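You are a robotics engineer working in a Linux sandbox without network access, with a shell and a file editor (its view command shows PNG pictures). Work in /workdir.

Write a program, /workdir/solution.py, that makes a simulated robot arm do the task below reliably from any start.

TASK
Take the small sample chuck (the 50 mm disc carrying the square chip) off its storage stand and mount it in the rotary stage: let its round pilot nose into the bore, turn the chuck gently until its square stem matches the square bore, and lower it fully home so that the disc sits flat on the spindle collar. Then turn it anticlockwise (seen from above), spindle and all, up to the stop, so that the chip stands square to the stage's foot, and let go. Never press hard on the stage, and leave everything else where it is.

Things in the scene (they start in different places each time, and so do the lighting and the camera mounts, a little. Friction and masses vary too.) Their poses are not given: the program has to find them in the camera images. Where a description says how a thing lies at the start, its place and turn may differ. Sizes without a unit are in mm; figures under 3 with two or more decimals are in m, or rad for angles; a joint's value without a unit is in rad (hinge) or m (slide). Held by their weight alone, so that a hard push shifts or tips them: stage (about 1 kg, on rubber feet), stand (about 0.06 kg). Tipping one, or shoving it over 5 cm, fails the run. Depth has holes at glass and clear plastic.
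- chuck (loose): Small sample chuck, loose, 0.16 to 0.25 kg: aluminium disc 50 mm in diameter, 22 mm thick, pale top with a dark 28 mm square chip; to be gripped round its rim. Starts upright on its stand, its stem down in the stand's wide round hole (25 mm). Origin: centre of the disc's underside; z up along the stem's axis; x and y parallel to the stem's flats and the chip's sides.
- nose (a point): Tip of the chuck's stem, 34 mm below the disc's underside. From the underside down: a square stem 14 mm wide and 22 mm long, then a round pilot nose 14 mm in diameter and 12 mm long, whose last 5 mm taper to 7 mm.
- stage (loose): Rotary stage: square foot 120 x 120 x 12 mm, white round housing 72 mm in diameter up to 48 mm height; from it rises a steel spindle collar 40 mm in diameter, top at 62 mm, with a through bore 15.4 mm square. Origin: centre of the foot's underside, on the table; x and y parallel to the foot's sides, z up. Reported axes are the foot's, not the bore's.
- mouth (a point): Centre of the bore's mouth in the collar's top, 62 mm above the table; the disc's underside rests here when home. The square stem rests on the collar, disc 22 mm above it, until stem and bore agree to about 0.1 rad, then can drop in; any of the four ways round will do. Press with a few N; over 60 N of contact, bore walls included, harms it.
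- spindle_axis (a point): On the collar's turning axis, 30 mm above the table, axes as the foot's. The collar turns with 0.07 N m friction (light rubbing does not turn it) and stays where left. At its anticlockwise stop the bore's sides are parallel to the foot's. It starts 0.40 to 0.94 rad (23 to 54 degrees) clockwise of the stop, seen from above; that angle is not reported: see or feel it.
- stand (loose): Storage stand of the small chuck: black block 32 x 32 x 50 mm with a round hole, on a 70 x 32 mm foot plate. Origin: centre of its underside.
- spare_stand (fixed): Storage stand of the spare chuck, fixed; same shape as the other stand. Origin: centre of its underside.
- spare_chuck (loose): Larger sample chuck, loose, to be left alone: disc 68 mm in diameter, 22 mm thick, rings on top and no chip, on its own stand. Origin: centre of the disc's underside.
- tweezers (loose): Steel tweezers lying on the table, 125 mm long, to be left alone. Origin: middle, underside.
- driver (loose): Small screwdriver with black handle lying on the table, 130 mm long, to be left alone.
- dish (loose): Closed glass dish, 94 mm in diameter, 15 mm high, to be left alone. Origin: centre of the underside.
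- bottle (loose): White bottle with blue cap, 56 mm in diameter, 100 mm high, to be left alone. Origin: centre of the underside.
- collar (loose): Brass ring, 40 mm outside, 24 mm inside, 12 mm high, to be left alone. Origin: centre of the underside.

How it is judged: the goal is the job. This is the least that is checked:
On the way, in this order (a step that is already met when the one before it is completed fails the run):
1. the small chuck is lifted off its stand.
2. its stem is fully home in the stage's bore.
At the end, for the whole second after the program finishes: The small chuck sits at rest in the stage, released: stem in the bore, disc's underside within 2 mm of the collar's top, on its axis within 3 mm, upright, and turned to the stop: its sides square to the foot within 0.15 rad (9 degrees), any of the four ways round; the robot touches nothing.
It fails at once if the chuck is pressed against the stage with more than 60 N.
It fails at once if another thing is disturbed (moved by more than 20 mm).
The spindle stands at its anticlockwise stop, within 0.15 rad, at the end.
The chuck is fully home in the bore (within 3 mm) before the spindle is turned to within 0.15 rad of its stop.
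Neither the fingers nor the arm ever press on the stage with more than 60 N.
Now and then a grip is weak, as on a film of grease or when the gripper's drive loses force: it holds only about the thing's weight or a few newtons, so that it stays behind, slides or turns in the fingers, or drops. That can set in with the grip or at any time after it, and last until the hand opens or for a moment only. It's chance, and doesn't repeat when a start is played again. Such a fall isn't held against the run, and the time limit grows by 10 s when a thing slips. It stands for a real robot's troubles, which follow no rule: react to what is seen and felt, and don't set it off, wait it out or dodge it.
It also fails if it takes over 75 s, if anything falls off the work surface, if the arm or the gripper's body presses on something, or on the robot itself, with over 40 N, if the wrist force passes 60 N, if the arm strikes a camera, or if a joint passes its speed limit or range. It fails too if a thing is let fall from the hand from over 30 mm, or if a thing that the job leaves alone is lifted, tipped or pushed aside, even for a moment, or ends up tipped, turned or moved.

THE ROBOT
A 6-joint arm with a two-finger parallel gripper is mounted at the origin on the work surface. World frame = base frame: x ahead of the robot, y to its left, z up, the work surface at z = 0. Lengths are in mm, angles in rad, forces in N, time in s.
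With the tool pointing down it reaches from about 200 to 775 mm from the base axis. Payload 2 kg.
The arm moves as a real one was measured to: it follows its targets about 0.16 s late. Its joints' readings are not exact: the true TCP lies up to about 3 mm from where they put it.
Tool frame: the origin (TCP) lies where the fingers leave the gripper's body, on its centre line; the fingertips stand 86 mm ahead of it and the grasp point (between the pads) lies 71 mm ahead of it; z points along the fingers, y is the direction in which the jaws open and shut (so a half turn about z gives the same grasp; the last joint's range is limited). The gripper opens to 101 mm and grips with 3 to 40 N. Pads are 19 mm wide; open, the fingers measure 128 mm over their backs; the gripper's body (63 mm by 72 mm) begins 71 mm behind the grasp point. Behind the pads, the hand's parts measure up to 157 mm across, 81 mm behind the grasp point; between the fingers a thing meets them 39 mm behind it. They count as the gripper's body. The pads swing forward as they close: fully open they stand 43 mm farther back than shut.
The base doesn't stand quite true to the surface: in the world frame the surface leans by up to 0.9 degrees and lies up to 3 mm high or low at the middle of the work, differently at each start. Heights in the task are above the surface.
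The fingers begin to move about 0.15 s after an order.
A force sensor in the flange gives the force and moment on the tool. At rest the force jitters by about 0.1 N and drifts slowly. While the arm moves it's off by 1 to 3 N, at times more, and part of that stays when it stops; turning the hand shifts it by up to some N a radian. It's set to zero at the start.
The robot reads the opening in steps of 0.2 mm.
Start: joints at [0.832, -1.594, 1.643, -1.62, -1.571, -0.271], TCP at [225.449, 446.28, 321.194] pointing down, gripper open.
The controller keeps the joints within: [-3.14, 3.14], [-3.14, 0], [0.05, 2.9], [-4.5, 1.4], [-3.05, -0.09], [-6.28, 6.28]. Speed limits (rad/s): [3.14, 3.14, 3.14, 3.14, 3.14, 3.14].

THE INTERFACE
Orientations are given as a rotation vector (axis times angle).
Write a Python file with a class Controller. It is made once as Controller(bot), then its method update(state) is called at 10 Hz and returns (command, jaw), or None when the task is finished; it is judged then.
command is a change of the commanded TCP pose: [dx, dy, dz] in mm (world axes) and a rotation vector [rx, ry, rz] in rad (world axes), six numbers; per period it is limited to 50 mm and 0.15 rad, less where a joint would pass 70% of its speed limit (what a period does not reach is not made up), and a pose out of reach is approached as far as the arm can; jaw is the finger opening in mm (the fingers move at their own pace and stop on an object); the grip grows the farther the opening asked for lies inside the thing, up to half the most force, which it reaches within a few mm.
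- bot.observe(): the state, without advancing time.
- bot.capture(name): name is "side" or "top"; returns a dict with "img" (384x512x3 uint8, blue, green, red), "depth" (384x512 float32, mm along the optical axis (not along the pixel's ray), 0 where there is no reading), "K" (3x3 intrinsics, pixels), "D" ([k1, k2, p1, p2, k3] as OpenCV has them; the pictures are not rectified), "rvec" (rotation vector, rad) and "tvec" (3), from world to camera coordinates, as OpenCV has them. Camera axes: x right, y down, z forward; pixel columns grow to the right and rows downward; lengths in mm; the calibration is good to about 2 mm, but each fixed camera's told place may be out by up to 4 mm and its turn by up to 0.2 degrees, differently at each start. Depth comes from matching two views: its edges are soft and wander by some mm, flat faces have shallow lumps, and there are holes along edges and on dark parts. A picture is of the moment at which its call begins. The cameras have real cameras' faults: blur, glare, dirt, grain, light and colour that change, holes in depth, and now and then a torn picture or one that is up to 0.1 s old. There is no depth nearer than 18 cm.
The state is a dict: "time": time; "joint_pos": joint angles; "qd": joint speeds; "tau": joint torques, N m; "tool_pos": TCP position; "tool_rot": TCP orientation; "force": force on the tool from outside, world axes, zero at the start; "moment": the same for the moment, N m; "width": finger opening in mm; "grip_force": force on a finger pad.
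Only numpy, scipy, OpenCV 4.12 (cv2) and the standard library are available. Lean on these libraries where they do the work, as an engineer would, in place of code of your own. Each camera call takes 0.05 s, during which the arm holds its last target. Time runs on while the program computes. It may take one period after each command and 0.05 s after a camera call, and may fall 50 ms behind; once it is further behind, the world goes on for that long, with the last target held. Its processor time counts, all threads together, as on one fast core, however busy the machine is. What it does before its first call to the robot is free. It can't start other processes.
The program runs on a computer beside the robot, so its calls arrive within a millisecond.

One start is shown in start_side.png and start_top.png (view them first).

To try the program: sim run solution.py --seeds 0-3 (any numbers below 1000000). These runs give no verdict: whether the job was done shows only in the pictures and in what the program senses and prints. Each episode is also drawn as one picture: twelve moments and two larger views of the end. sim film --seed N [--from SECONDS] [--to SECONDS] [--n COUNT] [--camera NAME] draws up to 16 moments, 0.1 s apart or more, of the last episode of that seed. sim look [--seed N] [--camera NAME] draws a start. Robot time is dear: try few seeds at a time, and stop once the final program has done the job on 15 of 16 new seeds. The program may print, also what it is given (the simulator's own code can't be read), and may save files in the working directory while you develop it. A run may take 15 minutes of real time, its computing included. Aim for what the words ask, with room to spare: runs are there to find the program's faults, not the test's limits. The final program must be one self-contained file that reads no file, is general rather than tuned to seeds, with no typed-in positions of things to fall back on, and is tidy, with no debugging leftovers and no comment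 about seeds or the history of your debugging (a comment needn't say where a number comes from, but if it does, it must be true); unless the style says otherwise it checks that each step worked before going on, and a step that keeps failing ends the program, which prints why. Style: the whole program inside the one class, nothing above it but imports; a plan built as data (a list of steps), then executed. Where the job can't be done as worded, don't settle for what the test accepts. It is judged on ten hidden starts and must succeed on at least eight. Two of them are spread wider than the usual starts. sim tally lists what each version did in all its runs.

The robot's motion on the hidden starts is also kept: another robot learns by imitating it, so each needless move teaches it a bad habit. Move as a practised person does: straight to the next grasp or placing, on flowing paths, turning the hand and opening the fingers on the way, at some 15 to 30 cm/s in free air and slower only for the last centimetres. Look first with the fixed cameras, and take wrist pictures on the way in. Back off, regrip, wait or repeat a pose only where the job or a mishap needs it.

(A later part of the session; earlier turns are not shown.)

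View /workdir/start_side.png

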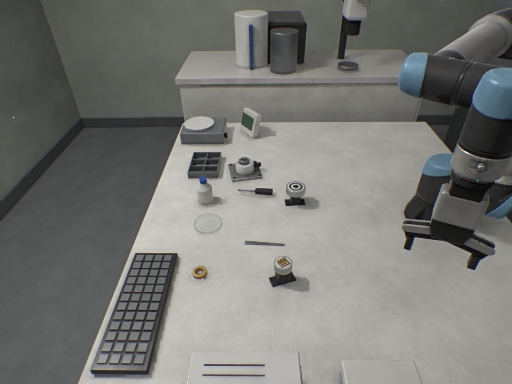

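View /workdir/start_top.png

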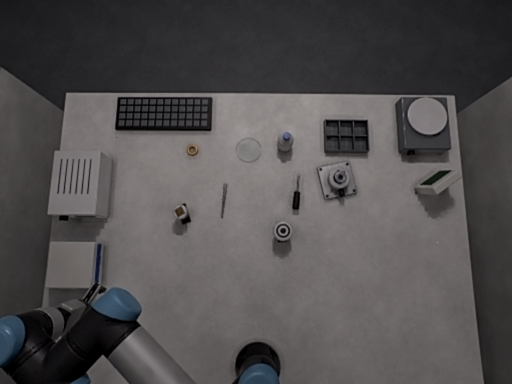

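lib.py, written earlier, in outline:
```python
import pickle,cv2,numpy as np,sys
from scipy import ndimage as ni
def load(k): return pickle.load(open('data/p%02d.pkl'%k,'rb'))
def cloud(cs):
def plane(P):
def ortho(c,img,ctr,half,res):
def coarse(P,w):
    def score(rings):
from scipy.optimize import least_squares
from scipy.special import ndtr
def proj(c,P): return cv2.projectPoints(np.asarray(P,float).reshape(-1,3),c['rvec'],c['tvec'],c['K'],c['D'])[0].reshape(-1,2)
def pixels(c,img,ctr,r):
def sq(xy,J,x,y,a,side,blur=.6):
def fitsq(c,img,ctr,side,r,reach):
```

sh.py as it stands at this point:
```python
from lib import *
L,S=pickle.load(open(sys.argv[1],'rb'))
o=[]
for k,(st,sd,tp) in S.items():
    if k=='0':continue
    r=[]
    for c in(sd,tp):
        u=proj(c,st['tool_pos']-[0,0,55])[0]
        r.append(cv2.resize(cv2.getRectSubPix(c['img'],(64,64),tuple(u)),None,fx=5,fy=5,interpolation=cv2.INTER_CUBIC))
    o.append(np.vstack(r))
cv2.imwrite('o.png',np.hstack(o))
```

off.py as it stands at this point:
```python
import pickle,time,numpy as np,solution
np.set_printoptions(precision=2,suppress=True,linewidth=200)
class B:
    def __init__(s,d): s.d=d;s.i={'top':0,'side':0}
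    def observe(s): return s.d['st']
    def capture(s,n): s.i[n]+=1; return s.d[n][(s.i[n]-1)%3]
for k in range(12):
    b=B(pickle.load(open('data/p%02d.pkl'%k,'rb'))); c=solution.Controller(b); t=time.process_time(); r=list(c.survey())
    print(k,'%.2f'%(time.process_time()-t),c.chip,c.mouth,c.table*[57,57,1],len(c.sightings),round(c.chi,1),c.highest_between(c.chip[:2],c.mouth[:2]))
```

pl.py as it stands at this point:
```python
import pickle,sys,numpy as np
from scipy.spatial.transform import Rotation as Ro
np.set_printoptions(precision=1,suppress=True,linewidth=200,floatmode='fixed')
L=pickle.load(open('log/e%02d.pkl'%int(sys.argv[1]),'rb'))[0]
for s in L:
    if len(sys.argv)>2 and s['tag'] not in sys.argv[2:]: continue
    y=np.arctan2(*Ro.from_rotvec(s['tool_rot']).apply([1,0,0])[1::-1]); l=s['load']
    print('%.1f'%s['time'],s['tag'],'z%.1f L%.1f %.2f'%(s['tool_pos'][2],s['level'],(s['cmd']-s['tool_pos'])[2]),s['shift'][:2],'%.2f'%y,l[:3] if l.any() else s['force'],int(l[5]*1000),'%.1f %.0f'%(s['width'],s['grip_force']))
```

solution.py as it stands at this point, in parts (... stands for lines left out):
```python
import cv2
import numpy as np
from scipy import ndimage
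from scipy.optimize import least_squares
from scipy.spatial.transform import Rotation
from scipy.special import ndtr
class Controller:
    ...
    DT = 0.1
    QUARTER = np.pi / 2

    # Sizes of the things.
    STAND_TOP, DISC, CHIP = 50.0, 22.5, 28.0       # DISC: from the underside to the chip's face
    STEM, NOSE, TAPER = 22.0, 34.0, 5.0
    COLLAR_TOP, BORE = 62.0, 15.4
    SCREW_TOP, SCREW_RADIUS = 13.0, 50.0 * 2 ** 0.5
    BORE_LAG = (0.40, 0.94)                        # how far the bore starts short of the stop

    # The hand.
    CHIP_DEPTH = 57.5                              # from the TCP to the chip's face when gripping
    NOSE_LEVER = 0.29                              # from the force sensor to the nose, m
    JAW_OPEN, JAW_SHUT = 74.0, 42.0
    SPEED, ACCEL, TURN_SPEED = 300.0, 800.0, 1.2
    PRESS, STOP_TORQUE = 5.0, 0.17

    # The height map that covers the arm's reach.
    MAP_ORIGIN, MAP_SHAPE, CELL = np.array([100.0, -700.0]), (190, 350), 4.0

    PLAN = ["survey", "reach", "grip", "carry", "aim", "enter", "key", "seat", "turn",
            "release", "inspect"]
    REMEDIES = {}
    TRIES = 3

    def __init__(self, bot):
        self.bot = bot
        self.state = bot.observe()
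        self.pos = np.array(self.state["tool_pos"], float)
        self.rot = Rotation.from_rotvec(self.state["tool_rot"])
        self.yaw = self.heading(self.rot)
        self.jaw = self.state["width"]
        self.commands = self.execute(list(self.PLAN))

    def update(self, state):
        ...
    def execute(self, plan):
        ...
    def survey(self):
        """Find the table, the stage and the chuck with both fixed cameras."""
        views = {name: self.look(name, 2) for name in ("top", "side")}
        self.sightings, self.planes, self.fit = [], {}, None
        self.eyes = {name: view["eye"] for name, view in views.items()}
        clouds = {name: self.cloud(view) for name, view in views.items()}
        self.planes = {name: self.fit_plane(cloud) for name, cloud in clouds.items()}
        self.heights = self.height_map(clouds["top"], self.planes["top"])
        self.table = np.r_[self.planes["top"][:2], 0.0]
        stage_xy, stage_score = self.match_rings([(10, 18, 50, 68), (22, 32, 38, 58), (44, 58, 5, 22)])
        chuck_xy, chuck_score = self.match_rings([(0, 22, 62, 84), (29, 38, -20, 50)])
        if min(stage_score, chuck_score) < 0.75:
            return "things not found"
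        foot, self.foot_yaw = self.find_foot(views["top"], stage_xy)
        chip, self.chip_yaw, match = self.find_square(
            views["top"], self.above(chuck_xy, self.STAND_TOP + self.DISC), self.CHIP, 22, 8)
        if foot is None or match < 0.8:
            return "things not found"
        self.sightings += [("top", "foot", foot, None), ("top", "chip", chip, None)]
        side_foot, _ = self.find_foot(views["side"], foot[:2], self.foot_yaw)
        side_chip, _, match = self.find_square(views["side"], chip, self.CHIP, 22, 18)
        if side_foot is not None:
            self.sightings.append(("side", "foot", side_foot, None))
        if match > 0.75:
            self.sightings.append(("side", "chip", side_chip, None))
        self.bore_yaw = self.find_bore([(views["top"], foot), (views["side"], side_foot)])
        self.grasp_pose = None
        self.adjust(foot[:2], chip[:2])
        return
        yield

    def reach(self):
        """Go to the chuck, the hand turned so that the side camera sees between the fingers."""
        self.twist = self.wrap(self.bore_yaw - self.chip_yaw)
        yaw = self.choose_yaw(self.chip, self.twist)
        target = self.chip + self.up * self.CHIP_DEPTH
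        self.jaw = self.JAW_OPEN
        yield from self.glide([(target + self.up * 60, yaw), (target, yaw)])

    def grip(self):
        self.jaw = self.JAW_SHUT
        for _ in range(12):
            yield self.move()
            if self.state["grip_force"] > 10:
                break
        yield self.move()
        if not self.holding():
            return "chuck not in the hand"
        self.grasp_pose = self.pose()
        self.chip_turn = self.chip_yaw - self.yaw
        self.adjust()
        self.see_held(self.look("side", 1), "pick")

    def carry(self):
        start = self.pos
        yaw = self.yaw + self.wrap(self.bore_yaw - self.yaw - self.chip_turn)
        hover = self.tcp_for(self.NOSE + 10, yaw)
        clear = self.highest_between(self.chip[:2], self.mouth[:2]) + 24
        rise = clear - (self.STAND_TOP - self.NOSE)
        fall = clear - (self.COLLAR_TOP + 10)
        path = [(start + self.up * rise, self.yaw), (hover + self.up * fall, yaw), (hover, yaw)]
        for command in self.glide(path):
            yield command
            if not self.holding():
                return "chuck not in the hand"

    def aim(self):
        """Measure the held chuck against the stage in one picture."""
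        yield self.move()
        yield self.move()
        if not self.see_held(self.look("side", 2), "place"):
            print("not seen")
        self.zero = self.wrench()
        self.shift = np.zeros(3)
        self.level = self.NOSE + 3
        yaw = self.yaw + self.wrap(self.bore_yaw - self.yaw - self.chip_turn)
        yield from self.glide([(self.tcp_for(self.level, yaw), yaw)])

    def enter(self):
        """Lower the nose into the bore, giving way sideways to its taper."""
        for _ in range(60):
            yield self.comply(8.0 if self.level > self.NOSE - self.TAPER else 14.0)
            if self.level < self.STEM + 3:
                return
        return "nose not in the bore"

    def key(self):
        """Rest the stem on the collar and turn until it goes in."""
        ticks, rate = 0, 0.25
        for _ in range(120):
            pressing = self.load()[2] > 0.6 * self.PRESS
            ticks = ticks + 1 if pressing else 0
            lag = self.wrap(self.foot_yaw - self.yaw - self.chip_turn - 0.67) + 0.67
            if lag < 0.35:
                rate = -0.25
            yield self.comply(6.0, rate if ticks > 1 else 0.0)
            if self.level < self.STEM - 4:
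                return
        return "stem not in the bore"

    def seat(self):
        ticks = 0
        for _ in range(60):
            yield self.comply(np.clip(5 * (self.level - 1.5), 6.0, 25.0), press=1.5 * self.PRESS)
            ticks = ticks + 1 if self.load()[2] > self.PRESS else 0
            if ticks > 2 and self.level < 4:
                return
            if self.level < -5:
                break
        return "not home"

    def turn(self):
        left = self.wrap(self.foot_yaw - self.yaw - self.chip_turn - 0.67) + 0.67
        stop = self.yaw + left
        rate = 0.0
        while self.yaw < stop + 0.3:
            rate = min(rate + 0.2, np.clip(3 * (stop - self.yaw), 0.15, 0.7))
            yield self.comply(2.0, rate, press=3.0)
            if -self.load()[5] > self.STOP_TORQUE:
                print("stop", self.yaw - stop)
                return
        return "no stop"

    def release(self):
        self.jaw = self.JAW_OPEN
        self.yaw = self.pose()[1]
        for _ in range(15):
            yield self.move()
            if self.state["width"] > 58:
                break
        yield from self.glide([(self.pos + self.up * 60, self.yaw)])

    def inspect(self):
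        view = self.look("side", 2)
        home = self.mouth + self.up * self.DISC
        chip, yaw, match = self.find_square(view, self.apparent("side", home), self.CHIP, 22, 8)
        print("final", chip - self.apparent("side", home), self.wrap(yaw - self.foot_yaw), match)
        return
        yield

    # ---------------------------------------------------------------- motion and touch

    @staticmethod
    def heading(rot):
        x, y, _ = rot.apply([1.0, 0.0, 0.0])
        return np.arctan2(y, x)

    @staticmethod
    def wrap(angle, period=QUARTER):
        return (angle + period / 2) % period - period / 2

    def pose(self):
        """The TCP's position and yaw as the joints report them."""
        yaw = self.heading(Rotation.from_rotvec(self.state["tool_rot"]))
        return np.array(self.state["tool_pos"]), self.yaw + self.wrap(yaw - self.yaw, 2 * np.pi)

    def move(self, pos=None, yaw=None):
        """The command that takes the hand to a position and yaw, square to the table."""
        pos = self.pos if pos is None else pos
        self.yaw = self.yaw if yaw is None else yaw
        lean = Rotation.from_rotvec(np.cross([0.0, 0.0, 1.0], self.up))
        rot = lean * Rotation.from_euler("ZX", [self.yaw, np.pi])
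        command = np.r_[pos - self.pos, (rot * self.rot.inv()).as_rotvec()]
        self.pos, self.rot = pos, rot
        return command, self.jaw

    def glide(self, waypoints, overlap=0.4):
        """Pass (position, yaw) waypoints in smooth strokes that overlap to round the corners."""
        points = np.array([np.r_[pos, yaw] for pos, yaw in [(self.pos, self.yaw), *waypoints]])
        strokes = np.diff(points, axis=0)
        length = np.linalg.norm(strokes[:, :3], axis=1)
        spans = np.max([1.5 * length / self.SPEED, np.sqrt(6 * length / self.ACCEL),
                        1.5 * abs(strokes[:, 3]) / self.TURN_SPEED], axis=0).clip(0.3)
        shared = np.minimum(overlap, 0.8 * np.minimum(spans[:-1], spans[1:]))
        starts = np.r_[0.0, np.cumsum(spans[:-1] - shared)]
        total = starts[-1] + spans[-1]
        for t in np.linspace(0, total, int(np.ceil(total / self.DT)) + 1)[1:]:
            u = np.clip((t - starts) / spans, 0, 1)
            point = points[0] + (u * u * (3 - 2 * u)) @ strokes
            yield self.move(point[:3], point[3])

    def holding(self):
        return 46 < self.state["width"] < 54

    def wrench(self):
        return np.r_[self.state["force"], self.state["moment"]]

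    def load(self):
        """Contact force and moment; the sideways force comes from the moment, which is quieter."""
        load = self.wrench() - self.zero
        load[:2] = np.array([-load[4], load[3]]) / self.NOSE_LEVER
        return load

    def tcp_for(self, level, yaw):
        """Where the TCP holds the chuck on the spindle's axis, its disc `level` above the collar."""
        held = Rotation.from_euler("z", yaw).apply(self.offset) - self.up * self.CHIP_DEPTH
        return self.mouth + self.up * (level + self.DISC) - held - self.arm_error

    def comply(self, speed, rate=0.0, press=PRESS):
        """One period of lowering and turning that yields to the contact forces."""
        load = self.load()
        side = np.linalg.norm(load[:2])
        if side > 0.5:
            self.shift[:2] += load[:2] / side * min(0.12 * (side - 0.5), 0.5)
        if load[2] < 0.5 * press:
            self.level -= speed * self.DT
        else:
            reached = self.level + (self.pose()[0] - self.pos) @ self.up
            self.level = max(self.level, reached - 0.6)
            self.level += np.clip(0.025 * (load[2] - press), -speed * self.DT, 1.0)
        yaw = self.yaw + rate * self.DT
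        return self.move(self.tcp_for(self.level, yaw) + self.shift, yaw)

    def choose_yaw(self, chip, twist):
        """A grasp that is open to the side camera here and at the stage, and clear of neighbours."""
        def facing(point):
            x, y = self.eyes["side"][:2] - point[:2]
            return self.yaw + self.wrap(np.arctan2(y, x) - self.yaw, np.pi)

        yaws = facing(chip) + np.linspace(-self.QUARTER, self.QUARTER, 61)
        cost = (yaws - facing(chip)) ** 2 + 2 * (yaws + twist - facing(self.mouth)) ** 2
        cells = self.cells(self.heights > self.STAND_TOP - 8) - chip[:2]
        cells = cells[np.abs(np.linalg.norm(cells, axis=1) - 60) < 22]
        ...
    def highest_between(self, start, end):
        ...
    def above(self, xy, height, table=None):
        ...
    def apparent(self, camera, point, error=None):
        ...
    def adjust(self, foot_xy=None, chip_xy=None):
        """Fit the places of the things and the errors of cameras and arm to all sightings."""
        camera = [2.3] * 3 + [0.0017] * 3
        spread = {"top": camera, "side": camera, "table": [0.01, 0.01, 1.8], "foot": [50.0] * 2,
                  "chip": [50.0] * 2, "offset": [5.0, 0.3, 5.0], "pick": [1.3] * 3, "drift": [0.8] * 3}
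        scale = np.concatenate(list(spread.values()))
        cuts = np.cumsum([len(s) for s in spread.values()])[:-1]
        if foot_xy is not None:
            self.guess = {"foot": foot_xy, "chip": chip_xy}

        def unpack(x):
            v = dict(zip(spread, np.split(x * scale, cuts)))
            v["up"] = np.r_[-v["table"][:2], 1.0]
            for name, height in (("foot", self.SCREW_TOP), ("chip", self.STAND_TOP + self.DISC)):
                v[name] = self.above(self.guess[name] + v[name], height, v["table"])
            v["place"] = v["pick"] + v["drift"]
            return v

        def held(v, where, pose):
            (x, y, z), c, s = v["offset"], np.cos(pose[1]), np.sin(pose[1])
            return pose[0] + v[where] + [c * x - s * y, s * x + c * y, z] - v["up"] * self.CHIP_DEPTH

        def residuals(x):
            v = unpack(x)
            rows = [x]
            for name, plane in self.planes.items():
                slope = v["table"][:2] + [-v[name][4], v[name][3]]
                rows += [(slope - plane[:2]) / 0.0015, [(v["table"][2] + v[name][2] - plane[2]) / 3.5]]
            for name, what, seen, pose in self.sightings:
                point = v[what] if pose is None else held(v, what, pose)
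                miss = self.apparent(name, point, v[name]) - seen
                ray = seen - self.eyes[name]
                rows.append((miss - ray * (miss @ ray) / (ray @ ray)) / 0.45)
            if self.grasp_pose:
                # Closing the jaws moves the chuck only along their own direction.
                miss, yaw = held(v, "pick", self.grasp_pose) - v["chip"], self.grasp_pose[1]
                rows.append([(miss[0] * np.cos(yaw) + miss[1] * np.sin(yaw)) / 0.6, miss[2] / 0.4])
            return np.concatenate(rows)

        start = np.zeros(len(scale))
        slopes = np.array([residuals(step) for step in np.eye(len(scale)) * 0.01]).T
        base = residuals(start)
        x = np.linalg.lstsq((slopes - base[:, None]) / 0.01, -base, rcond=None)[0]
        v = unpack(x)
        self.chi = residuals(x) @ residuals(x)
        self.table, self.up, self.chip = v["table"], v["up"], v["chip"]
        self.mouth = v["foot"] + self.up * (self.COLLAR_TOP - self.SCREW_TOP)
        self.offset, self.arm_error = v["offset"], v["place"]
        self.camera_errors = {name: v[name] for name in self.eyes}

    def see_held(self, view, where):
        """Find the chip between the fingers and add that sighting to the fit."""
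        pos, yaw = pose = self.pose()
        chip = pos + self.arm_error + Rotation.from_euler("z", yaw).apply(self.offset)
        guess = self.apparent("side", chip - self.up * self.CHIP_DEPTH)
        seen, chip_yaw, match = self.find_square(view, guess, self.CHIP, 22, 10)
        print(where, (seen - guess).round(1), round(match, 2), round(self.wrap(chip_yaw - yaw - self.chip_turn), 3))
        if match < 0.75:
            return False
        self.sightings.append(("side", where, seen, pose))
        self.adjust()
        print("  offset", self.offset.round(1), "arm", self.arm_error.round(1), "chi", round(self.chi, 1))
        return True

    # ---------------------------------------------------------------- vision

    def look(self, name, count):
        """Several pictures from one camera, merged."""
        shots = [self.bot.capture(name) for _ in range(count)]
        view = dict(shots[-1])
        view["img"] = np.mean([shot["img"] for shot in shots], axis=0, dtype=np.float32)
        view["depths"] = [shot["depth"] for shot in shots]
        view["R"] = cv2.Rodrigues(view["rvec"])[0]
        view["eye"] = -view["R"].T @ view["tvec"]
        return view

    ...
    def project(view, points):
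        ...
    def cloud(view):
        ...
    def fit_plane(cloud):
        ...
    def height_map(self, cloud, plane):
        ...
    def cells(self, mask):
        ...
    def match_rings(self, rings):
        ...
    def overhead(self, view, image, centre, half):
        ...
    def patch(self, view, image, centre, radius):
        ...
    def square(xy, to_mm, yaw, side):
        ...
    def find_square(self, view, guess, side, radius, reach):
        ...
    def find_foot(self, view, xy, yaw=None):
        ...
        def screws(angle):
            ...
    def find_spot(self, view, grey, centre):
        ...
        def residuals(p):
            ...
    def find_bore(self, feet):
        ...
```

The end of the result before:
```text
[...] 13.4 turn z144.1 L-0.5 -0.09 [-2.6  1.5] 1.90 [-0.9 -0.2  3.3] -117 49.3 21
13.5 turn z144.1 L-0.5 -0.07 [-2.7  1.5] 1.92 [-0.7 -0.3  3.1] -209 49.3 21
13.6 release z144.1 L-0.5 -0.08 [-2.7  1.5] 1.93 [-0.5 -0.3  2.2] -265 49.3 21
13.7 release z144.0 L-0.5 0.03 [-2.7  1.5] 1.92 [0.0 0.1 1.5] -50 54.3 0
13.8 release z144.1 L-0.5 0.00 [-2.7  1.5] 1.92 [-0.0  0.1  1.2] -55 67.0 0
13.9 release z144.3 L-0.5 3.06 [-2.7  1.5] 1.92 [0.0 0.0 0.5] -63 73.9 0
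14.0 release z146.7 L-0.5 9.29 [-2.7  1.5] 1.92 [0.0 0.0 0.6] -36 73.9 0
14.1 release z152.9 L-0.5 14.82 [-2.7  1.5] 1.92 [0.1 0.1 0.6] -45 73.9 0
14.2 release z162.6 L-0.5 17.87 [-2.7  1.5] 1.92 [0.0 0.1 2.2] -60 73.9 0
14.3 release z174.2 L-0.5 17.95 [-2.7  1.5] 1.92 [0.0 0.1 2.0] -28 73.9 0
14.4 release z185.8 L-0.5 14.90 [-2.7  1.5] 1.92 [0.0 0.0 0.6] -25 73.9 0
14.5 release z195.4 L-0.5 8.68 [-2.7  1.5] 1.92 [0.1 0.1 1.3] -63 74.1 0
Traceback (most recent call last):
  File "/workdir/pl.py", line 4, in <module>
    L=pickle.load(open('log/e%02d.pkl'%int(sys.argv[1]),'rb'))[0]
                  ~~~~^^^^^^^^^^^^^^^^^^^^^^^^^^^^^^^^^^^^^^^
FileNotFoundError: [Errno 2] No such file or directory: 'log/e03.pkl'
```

```bash
cd /workdir; cat > sh.py <<'E'
from lib import *
rows=[]
for k in sys.argv[1:]:
    L,S=pickle.load(open('log/e%02d.pkl'%int(k),'rb')); o=[];last=None
    for step,n,st,c in S:
        if step=='survey' or n!='side' or (step,st['time'])==last: continue
        last=step,st['time']
        u=proj(c,st['tool_pos']-[0,0,70])[0]
        t=cv2.resize(cv2.getRectSubPix(c['img'],(72,72),tuple(u)),None,fx=4,fy=4,interpolation=cv2.INTER_CUBIC)
        cv2.putText(t,'%s %s %.1f'%(k,step,st['time']),(3,15),0,.5,(0,0,255)); o.append(t)
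    o=(o+[np.zeros((288,288,3),np.uint8)]*7)[:7]; rows.append(np.hstack(o))
cv2.imwrite('o.png',np.vstack(rows))
E
python3 sh.py 1
python3 - <<'E'
from lib import *
for k in range(12):
    d=load(k)
    for n in('top','side'):
        I=np.array([c['img'] for c in d[n]],float).mean(3); m=np.median(I,0)
        print(k,n,[round(abs(cv2.blur(i-m,(2,2))).mean(1).max(),1) for i in I],end=' ')
    print()
E
```

View /workdir/o.png

View /workdir/pics/film_17_1.png

```text
0 top [np.float64(0.4), np.float64(0.7), np.float64(6.8)] 0 side [np.float64(0.3), np.float64(0.3), np.float64(0.3)] 
1 top [np.float64(1.7), np.float64(0.3), np.float64(0.9)] 1 side [np.float64(6.1), np.float64(2.7), np.float64(4.2)] 
2 top [np.float64(4.6), np.float64(3.3), np.float64(8.5)] 2 side [np.float64(1.6), np.float64(1.2), np.float64(0.3)] 
3 top [np.float64(0.7), np.float64(0.6), np.float64(0.9)] 3 side [np.float64(0.6), np.float64(0.8), np.float64(0.6)] 
4 top [np.float64(0.4), np.float64(2.1), np.float64(0.4)] 4 side [np.float64(0.9), np.float64(1.1), np.float64(1.0)] 
5 top [np.float64(10.3), np.float64(5.3), np.float64(7.6)] 5 side [np.float64(4.9), np.float64(4.0), np.float64(4.8)] 
6 top [np.float64(6.8), np.float64(2.7), np.float64(6.3)] 6 side [np.float64(10.7), np.float64(4.7), np.float64(10.4)] 
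7 top [np.float64(0.5), np.float64(2.0), np.float64(7.6)] 7 side [np.float64(4.7), np.float64(1.9), np.float64(5.6)] 
8 top [np.float64(12.9), np.float64(6.4), np.float64(8.2)] 8 side [np.float64(0.5), np.float64(0.5), np.float64(0.4)] 
9 top [np.float64(5.1), np.float64(5.9), np.float64(7.6)] 9 side [np.float64(2.0), np.float64(0.8), np.float64(2.1)] 
10 top [np.float64(35.7), np.float64(20.0), np.float64(29.8)] 10 side [np.float64(38.4), np.float64(25.9), np.float64(34.3)] 
11 top [np.float64(0.6), np.float64(0.6), np.float64(0.6)] 11 side [np.float64(16.8), np.float64(10.2), np.float64(13.1)]
```

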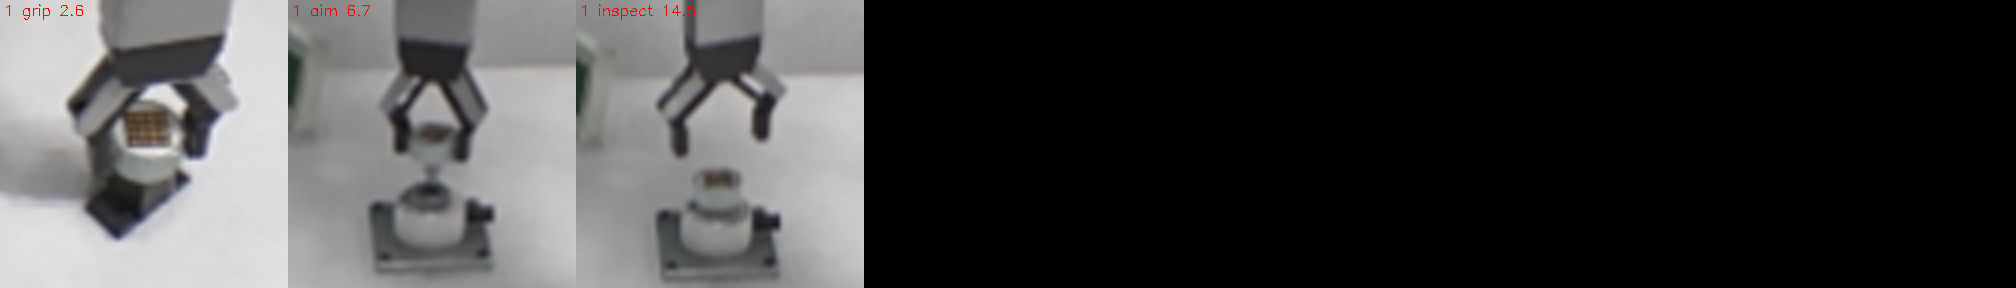

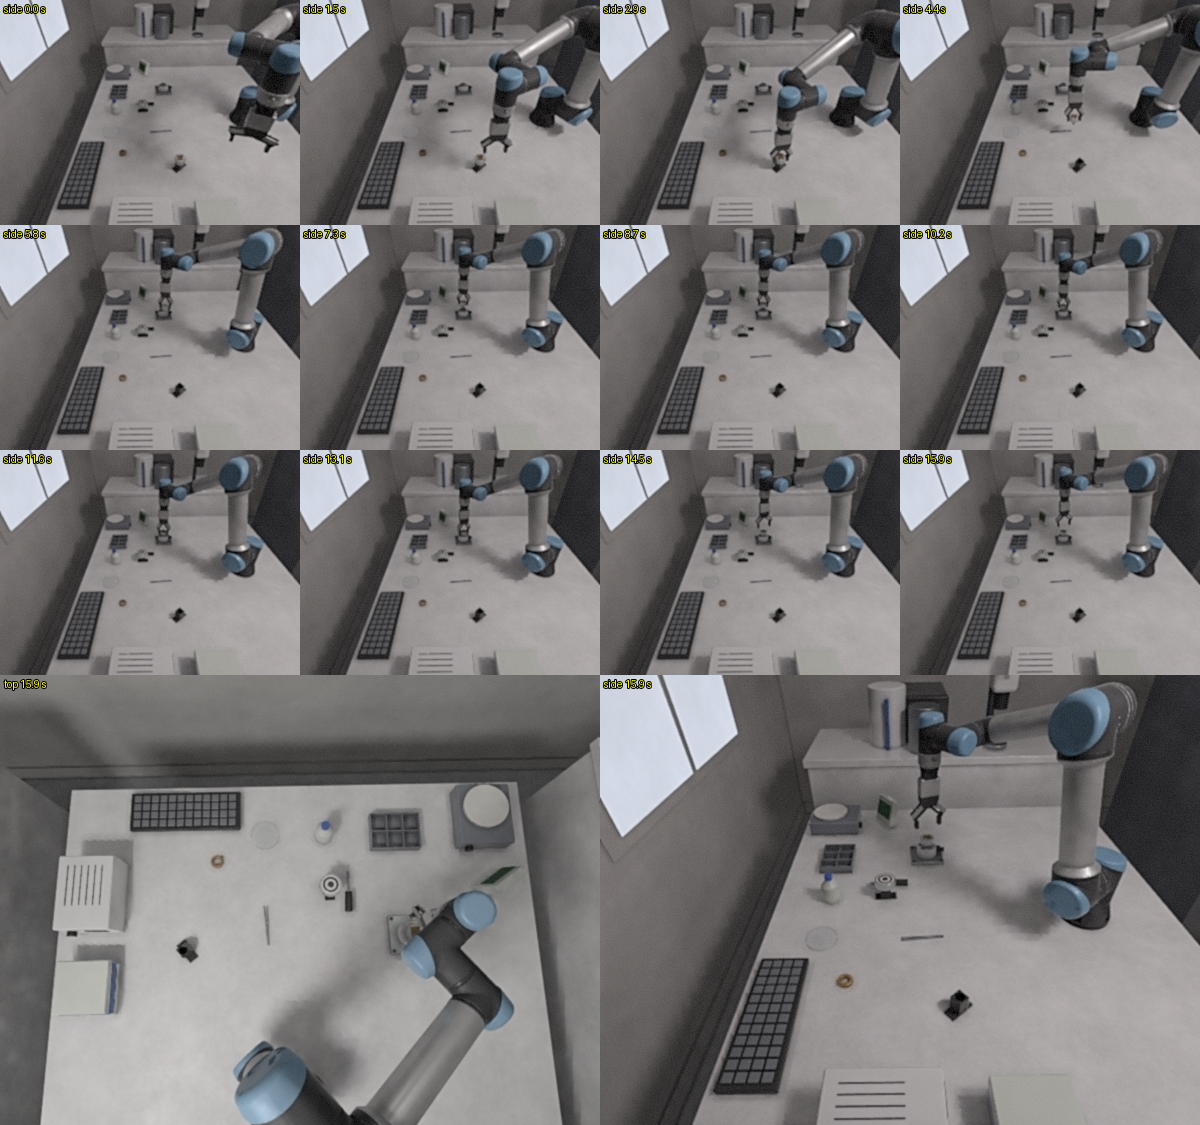

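```bash
cd /workdir; cat > ed.py <<'E'
s=open('solution.py').read()
def between(a,b,new):
    global s
    i=s.index(a); j=s.index(b,i); s=s[:i]+new+s[j:]
def rep(a,b):
    global s
    assert s.count(a)==1,a
    s=s.replace(a,b)
between('    PRESS, STOP_TORQUE','    def __init__','''    PRESS = 5.0
    HOVER = 20.0                                   # nose above the collar while it is measured

    # The height map that covers the arm's reach.
    MAP_ORIGIN, MAP_SHAPE, CELL = np.array([100.0, -700.0]), (190, 350), 4.0

    FINISH = ["seat", "turn", "release", "inspect"]
    FETCH = ["reach", "grip", "carry", "aim", "enter", "key", *FINISH]
    PLAN = ["survey", *FETCH]
    REMEDIES = {
        "things not found": PLAN,
        "weak grip": ["open", "grip", *FETCH[2:]],
        "chuck not in the hand": ["open", "recheck", *FETCH],
        "chuck lost from sight": ["stand_clear", *PLAN],
        "nose not in the bore": ["lift_off", *FETCH[3:]],
        "chuck slips or sticks": ["release", "inspect"],
        "chuck not home": ["regrip", "key", *FINISH],
        "chuck not at the stop": ["regrip", *FINISH],
    }
    TRIES = 3

''')
rep('''self.look(name, 2) for name''','''self.look(name, 3) for name''')
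rep('''self.sightings, self.planes, self.fit = [], {}, None''','''self.sightings, self.grasp_pose, self.may_slide = [], None, False''')
rep('''        self.grasp_pose = None
        self.adjust(foot''','''        self.adjust(foot''')
between('    def grip(self)','    # ---------------------------------------------------------------- motion','''    def grip(self):
        yield from self.close()
        if not self.holding():
            return "chuck not in the hand"
        if self.state["grip_force"] < 10:
            return "weak grip"
        self.grasp_pose = self.pose()
        self.chip_turn = self.chip_yaw - self.yaw
        self.adjust()
        self.see_held("pick", 1)

    def carry(self):
        """Lift the stem out of the stand and bring it over the stage, turned like the bore."""
        yaw = self.yaw + self.wrap(self.bore_yaw - self.yaw - self.chip_turn)
        hover = self.tcp_for(self.NOSE + self.HOVER, yaw)
        clear = self.highest_between(self.chip[:2], self.mouth[:2]) + self.HOVER + 5
        rise = clear - (self.STAND_TOP - self.NOSE)
        fall = clear - (self.COLLAR_TOP + self.HOVER)
        path = [(self.pos + self.up * rise, self.yaw), (hover + self.up * fall, yaw), (hover, yaw)]
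        for command in self.glide(path):
            yield command
            if not self.holding():
                return "chuck not in the hand"

    def aim(self):
        """Measure the held chuck against the stage and bring the nose just above the bore."""
        yield self.move()
        yield self.move()
        if not self.holding():
            return "chuck not in the hand"
        self.see_held("place", 2)
        self.zero, self.shift, self.level = self.wrench(), np.zeros(3), self.NOSE + 3
        self.stop_felt = False
        yaw = self.yaw + self.wrap(self.bore_yaw - self.yaw - self.chip_turn)
        yield from self.glide([(self.tcp_for(self.level, yaw), yaw)])

    def enter(self):
        """Lower the nose into the bore; if it lands on the collar, try the places round about."""
        sight = np.r_[self.mouth[:2] - self.eyes["side"][:2], 0.0]
        sight /= np.linalg.norm(sight)
        across = np.cross(self.up, sight)
        for ahead, aside in [(0, 0), (5, 0), (-5, 0), (0, 5), (0, -5), (10, 0), (-10, 0)]:
            if ahead or aside:
                self.level += 3
                self.shift = ahead * sight + aside * across
                yield from self.glide([(self.pos + self.up * 3, self.yaw),
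                                       (self.tcp_for(self.level, self.yaw) + self.shift, self.yaw)], 0.1)
            levels, push = [], np.zeros(2)
            while len(levels) < 9 or levels[-9] - levels[-1] > 0.35:
                if not self.holding():
                    return "chuck not in the hand"
                load = self.load()
                if np.linalg.norm(load[:2]) > 0.8:
                    push = load[:2] / np.linalg.norm(load[:2])
                    if load[2] > 0.5 * self.PRESS:
                        self.shift[:2] += 0.15 * push
                if self.level < self.STEM + 3:
                    self.shift[:2] += 0.3 * push      # off the wall, towards the bore's middle
                    return
                yield self.comply(8.0 if self.level > self.NOSE - self.TAPER else 12.0)
                levels.append(self.level)
        return "nose not in the bore"

    def key(self):
        """Lower the stem; while it rests on the collar, turn through the bore's possible angles."""
        near, far = self.BORE_LAG[0] - 0.06, self.BORE_LAG[1] + 0.06
        stop = self.yaw + self.lag()
        sweeps = [near, far] if self.lag() < np.mean(self.BORE_LAG) else [far, near]
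        sweeps = [stop - lag for lag in (*sweeps, near + self.QUARTER)]
        pressed = 0
        for _ in range(150):
            if not self.holding():
                break
            if self.level < self.STEM - 3.5:
                return
            pressed = pressed + 1 if self.load()[2] > 0.6 * self.PRESS else 0
            if abs(sweeps[0] - self.yaw) < 1e-6:
                sweeps.pop(0)
                if not sweeps:
                    break
            rate = np.clip((sweeps[0] - self.yaw) / self.DT, -0.3, 0.3) if pressed > 1 else 0.0
            yield self.comply(7.0, rate)
        return "chuck slips or sticks"

    def seat(self):
        """Lower the disc onto the collar, and see that it is really there."""
        pressed = 0
        while self.level > -5 and pressed < 12 and self.holding():
            yield self.comply(np.clip(5 * (self.level - 1.0), 6.0, 25.0), press=1.4 * self.PRESS)
            pressed = pressed + 1 if self.load()[2] > self.PRESS else 0
            if pressed > 1 and self.level < 3:
                level, yaw = self.see_mounted(1)
                if level is None:
                    return
                if level > 3.5:
                    break
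                self.correct_turn(yaw)
                return
        return "chuck slips or sticks"

    def turn(self):
        """Turn anticlockwise until the torque rises, then ease back through the stem's play."""
        stop, rate, torques = self.yaw + self.lag(), 0.0, [0.0]
        while self.yaw < stop + 0.45 and self.holding():
            rate = min(rate + 0.2, np.clip(3 * (stop + self.PLAY - self.yaw), 0.15, 0.6))
            yield self.comply(2.0, rate, press=3.0)
            torque = -self.load()[5]
            limit = max(np.median(torques[-7:]) + 0.06, 0.15) if self.yaw > stop - 0.1 else 0.3
            torques.append(torque)
            if torque > min(limit, 0.3):
                self.stop_felt = True
                rate = (self.pose()[1] - self.PLAY - self.yaw) / (2 * self.DT)
                for _ in range(2):
                    yield self.comply(2.0, rate, press=3.0)
                return
            if self.level < -5:
                break
        return "chuck slips or sticks"

    def open(self):
        self.jaw = self.JAW_OPEN
        for _ in range(15):
            yield self.move()
            if self.state["width"] > 58:
                return
        return "hand does not open"

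    def release(self):
        fault = yield from self.open()
        if fault:
            return fault
        yield from self.glide([(self.pos + self.up * (50 + max(0.0, self.STEM - self.level) / 2), self.yaw)])

    def inspect(self):
        """See how the released chuck sits in the stage."""
        yield self.move()
        level, self.chip_yaw = self.see_mounted(3)
        if level is None:
            return "chuck lost from sight"
        self.level = level if level > 6 else 0.0
        if level > 6:
            return "chuck not home"
        if not self.stop_felt or abs(self.wrap(self.chip_yaw - self.foot_yaw)) > 0.12:
            return "chuck not at the stop"

    def regrip(self):
        """Take the chuck again where it sits in the stage."""
        self.stop_felt = False
        target = self.tcp_for(self.level, self.yaw) + self.shift
        yield from self.glide([(target, self.yaw)])
        yield self.move()
        self.zero = self.wrench()
        yield from self.close()
        if not self.holding():
            return "chuck slips or sticks"
        self.zero[2] -= self.WEIGHT
        self.chip_turn = self.chip_yaw - self.yaw

    def recheck(self):
        """See whether the chuck has stayed on its stand."""
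        before = self.apparent("side", self.chip)
        seen, yaw, match = self.find_square(self.look("side", 3), before, self.CHIP, 22, 12)
        if match < 0.8:
            return "chuck lost from sight"
        self.sightings = [(camera, what, point + (seen - before) * (what == "chip"), None)
                          for camera, what, point, pose in self.sightings if pose is None]
        self.chip_yaw, self.grasp_pose, self.may_slide = yaw, None, False
        self.adjust()
        yield self.move()

    def lift_off(self):
        yield from self.glide([(self.tcp_for(self.NOSE + self.HOVER, self.yaw), self.yaw)])

    def stand_clear(self):
        """Draw the arm back towards its base, out of the cameras' way."""
        back = np.r_[self.pos[:2] * 270 / np.linalg.norm(self.pos[:2]), 300.0]
        yield from self.glide([(self.pos + self.up * 50, self.yaw), (back, self.yaw)])

''')
rep('''    def holding(self):''','''    def close(self):
        self.jaw = self.JAW_SHUT
        for _ in range(8):
            yield self.move()
            if self.state["grip_force"] > 10:
                break
        yield self.move()

    def lag(self):
        """How far the held chuck is clockwise of square to the foot."""
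        return self.wrap(self.foot_yaw - self.yaw - self.chip_turn - 0.55) + 0.55

    def holding(self):''')
rep('''    BORE_LAG =''','''    PLAY = 0.08                                    # of the stem in the bore, either way
    WEIGHT = 2.0
    BORE_LAG =''')
rep('''"pick": [1.3] * 3, "drift": [0.8] * 3}''','''"pick": [1.3] * 3, "drift": [0.8] * 3,
                  "slide": [15.0 if self.may_slide else 0.2]}''')
rep('''            return pose[0] + v[where]''','''            z = z + v["slide"][0] * (where == "place")
            return pose[0] + v[where]''')
rep('''self.offset, self.arm_error = v["offset"], v["place"]''','''self.offset, self.arm_error = v["offset"] + [0, 0, *v["slide"]], v["place"]''')
between('    def see_held','    # ---------------------------------------------------------------- vision','''    def see_held(self, where, count):
        """Find the chip between the fingers, also if it has slid down, and add that to the fit."""
        view = self.look("side", count)
        self.state = self.bot.observe()
        pos, yaw = pose = self.pose()
        chip = pos + self.arm_error + Rotation.from_euler("z", yaw).apply(self.offset)
        for slide in (0, 7, 14):
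            guess = self.apparent("side", chip - self.up * (self.CHIP_DEPTH + slide))
            seen, chip_yaw, match = self.find_square(view, guess, self.CHIP, 22, 10)
            print(where, (seen - guess).round(1), round(match, 2), round(self.wrap(chip_yaw - yaw - self.chip_turn), 3))
            if match > 0.7:
                break
        else:
            return
        self.correct_turn(chip_yaw)
        self.sightings = [s for s in self.sightings if s[1] != where] + [("side", where, seen, pose)]
        misfit = self.misfit
        self.adjust()
        if where == "place" and self.misfit > misfit + 12:
            self.may_slide = True
            self.adjust()
        print("  offset", self.offset.round(1), "arm", self.arm_error.round(1), "chi", round(self.misfit, 1))

    def correct_turn(self, chip_yaw):
        """Take a seen yaw of the held chip for true if it shows that the chuck has turned."""
        turned = self.wrap(chip_yaw - self.pose()[1] - self.chip_turn)
        if abs(turned) > 0.18:
            self.chip_turn += turned

    def see_mounted(self, count):
        """The disc's height above the collar and the chip's yaw, if it is on the spindle's axis."""
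        view, found = self.look("side", count), []
        home = self.apparent("side", self.mouth + self.up * self.DISC)
        for level in (0.0, self.STEM / 2, self.STEM):
            seen, yaw, match = self.find_square(view, home + self.up * level, self.CHIP, 22, 12)
            ray = seen - view["eye"]
            (level, _), miss, _, _ = np.linalg.lstsq(np.c_[self.up, ray], seen - home, rcond=None)
            print("mounted", round(level, 1), miss.round(1), round(match, 2), round(self.wrap(yaw - self.foot_yaw), 3))
            if match > 0.7 and miss[0] < 4 ** 2 and -5 < level < self.STEM + 5:
                found.append((match, level, yaw))
                if match > 0.85:
                    break
        return max(found)[1:] if found else (None, None)

''')
rep('self.chi =','self.misfit =')
rep('''        view["img"] = np.mean([shot["img"] for shot in shots], axis=0, dtype=np.float32)''','''        images = [shot["img"].astype(np.float32) for shot in shots]
        view["img"] = np.median([image * (128 / image.mean()) for image in images], axis=0)''')
open('solution.py','w').write(s)
E
python3 ed.py; sed -i 's/c\.chi,/c.misfit,/' off.py; OMP_NUM_THREADS=1 OPENBLAS_NUM_THREADS=1 python3 off.py | tail -4
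python3 - <<'E'
s=open('dbg.txt').read()
s=s.replace("s.name='/workdir/log/e%02d.pkl'%len(os.listdir('/workdir/log')); print(s.name)","""k=len(os.listdir('/workdir/log'))
        while 1:
            s.name='/workdir/log/e%02d.pkl'%k
            try: open(s.name,'x'); break
            except FileExistsError: k+=1
        print(s.name)""")
open('dbg.txt','w').write(s)
E
cat solution.py dbg.txt > dev.py; sim run dev.py --seeds 4-11
```

```text
bore [0.67 0.9  0.75] [ 39. 246. 304.]
10 0.21 [ 405.86 -151.93   72.2 ] [535.46 187.62  60.56] [ 0.25 -0.29 -0.65] 4 10.9 63.50544229647895
bore [0.67 0.52 0.45] [ 39. 233.  48.]
11 0.21 [562.44 -65.81  71.89] [ 549.31 -200.79   60.51] [-0.65  0.44  0.61] 4 6.3 62.0
seed 4: ran (15.52 s, 0.17 s of it while the program computed)
  peaks (forces smoothed over 0.04 s; joint_speed as a share of its limit): {'wrist_N': 7.2, 'joint_speed': 0.31}
  printed:
    /workdir/log/e04.pkl
    bore [0.67 0.48 0.29] [  39. 1082.   32.]
    pick [-0.1 -0.3  0. ] 0.87 0.038
      offset [ 0.   0.  -0.2] arm [-0.  0. -0.] chi 4.6
    place [0.4 2.  0. ] 0.86 -0.042
      offset [ 0.6  0.  -0.3] arm [ 0.3  0.4 -0.6] chi 6.1
    mounted -1.1 [0.4] 0.84 -0.485
    mounted -1.0 [0.4] 0.87 -0.483
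    mounted -0.5 [0.1] 0.93 0.077
    The chuck is home and turned to the stop.
    shift [0.20248635 0.92661052 0.        ] level 0.0
seed 5: ran (15.62 s, 0.17 s of it while the program computed)
  peaks (forces smoothed over 0.04 s; joint_speed as a share of its limit): {'wrist_N': 9.74, 'joint_speed': 0.28}
  printed:
    /workdir/log/e02.pkl
    bore [0.67 0.5  0.48] [  39. 1073. 1050.]
    pick [-0.3  0.3  0. ] 0.94 -0.01
      offset [ 0.1  0.  -0.3] arm [-0.1  0.  -0. ] chi 7.2
    place [-1.8 -1.7  0. ] 0.87 0.015
      offset [-1.6  0.  -0.3] arm [-1.  -0.1  0.4] chi 10.2
    mounted -0.0 [0.1] 0.88 -0.485
    mounted -0.1 [0.2] 0.87 0.101
    The chuck is home and turned to the stop.
    shift [-0.20565317 -0.22964818  0.        ] level 0.0
seed 6: ran (16.13 s, 0.18 s of it while the program computed)
  peaks (forces smoothed over 0.04 s; joint_speed as a share of its limit): {'wrist_N': 7.52, 'joint_speed': 0.22}
  printed:
    /workdir/log/e05.pkl
    bore [0.67 0.8  0.87] [ 39. 405. 209.]
    pick [0.1 0.4 0. ] 0.85 -0.041
      offset [ 0.1 -0.  -0.3] arm [ 0. -0. -0.] chi 4.3
    place [-0.5  0.8  0. ] 0.88 -0.047
      offset [ 0.8 -0.  -0.3] arm [-0.2  0.1 -0.2] chi 4.7
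    mounted -0.1 [0.1] 0.92 0.739
    mounted 0.6 [0.] 0.84 0.058
    mounted 0.6 [0.] 0.83 0.064
    mounted 0.4 [0.5] 0.88 0.01
    The chuck is home and turned to the stop.
    shift [-0.44514849 -0.05113515  0.        ] level 0.0
seed 7: ran (15.73 s, 0.18 s of it while the program computed)
  peaks (forces smoothed over 0.04 s; joint_speed as a share of its limit): {'wrist_N': 10.85, 'joint_speed': 0.32}
  printed:
    /workdir/log/e03.pkl
    bore [0.67 0.44 0.46] [ 39. 377.  37.]
    pick [-0.1  0.6  0. ] 0.88 -0.043
      offset [ 0.3 -0.  -0.4] arm [ 0.  0. -0.] chi 3.6
    place [ 0.8 -2.8  0. ] 0.89 -0.047
      offset [ 1.5 -0.  -0. ] arm [ 0.2 -0.3  0.5] chi 5.0
    mounted 1.0 [0.3] 0.94 -0.492
    mounted 0.1 [0.6] 0.9 0.103
    The chuck is home and turned to the stop.
    shift [-1.82811744  0.85135826  0.        ] level 0.0
seed 8: ran (24.88 s, 0.18 s of it while the program computed)
  peaks (forces smoothed over 0.04 s; joint_speed as a share of its limit): {'wrist_N': 16.15, 'joint_speed': 0.25}
  printed:
    /workdir/log/e06.pkl
    bore [0.67 0.45 0.53] [ 39. 233. 960.]
    pick [0.6 0.2 0. ] 0.89 0.017
      offset [ 0.1 -0.  -0.3] arm [ 0.1 -0.1 -0. ] chi 3.5
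    5.8 s, carry: chuck not in the hand
    pick [ 1.  -0.7  0. ] 0.9 -0.008
      offset [ 0.1 -0.  -0.2] arm [ 0.2 -0.1 -0. ] chi 3.5
    place [-2.4  4.3  0. ] 0.91 0.009
      offset [ 3.6 -0.  -0.1] arm [-0.5  0.5 -0.6] chi 8.9
    16.9 s, seat: chuck slips or sticks
    mounted 0.4 [0.] 0.93 -0.495
    18.0 s, inspect: chuck not at the stop
    mounted -0.3 [0.3] 0.85 -0.527
    mounted -0.4 [0.3] 0.85 -0.529
    mounted 0.2 [0.1] 0.91 -0.522
    mounted -0.5 [0.1] 0.89 0.109
    The chuck is home and turned to the stop.
    shift [-1.52396197  2.0374535   0.        ] level 0.0
seed 9: ran (14.94 s, 0.19 s of it while the program computed)
  peaks (forces smoothed over 0.04 s; joint_speed as a share of its limit): {'wrist_N': 8.48, 'joint_speed': 0.33}
  printed:
    /workdir/log/e07.pkl
    bore [0.67 0.47 0.39] [ 39. 355.  90.]
    pick [5.4 1.6 0. ] 0.92 0.038
      offset [-0.2 -0.1 -0.4] arm [ 1.4  0.3 -0. ] chi 10.8
    place [-0.5  1.6  0. ] 0.9 0.054
      offset [-1.  -0.1 -0.6] arm [ 1.2  0.6 -0.4] chi 11.4
    mounted 0.0 [1.3] 0.88 -0.45
    mounted -0.5 [0.7] 0.92 0.085
    The chuck is home and turned to the stop.
    shift [-0.32945249  0.86669372  0.        ] level 0.0
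seed 10: ran (15.23 s, 0.18 s of it while the program computed)
  peaks (forces smoothed over 0.04 s; joint_speed as a share of its limit): {'wrist_N': 7.61, 'joint_speed': 0.36}
  printed:
    /workdir/log/e08.pkl
    bore [0.67 0.53 0.47] [ 39. 228.  48.]
    pick [-1.6 -1.3  0. ] 0.81 -0.1
      offset [-0.7  0.  -0. ] arm [-0.3  0.1 -0. ] chi 9.1
    place [0.8 1.3 0. ] 0.9 -0.034
      offset [-1.6 -0.  -0.2] arm [-0.   0.4 -0.4] chi 9.8
    mounted -0.3 [0.1] 0.9 -0.495
    mounted 0.3 [0.] 0.88 0.086
    The chuck is home and turned to the stop.
    shift [-0.43655283  0.17906483  0.        ] level 0.0
seed 11: ran (16.04 s, 0.19 s of it while the program computed)
  peaks (forces smoothed over 0.04 s; joint_speed as a share of its limit): {'wrist_N': 11.65, 'joint_speed': 0.33}
  printed:
    /workdir/log/e09.pkl
    bore [0.67 0.87 0.76] [ 39. 259. 224.]
    pick [-0.5  2.9  0. ] 0.86 -0.113
      offset [ 0.4  0.  -0.7] arm [-0.2  0.  -0. ] chi 15.5
    place [-0.8  3.9  0. ] 0.92 -0.014
      offset [ 1.8  0.  -0.8] arm [-0.9  1.1 -1. ] chi 21.9
    mounted -0.4 [0.] 0.88 -0.774
    mounted 0.5 [0.3] 0.88 0.069
    The chuck is home and turned to the stop.
    shift [-1.78661869  2.07896831  0.        ] level 0.0
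seed 4 drawn, picture: /workdir/pics/film_25_4.png
seed 5 drawn, picture: /workdir/pics/film_25_5.png
seed 6 drawn, picture: /workdir/pics/film_25_6.png
seed 7 drawn, picture: /workdir/pics/film_25_7.png
seed 8 drawn, picture: /workdir/pics/film_25_8.png
seed 9 drawn, picture: /workdir/pics/film_25_9.png
seed 10 drawn, picture: /workdir/pics/film_25_10.png
seed 11 drawn, picture: /workdir/pics/film_25_11.png
8 run
```

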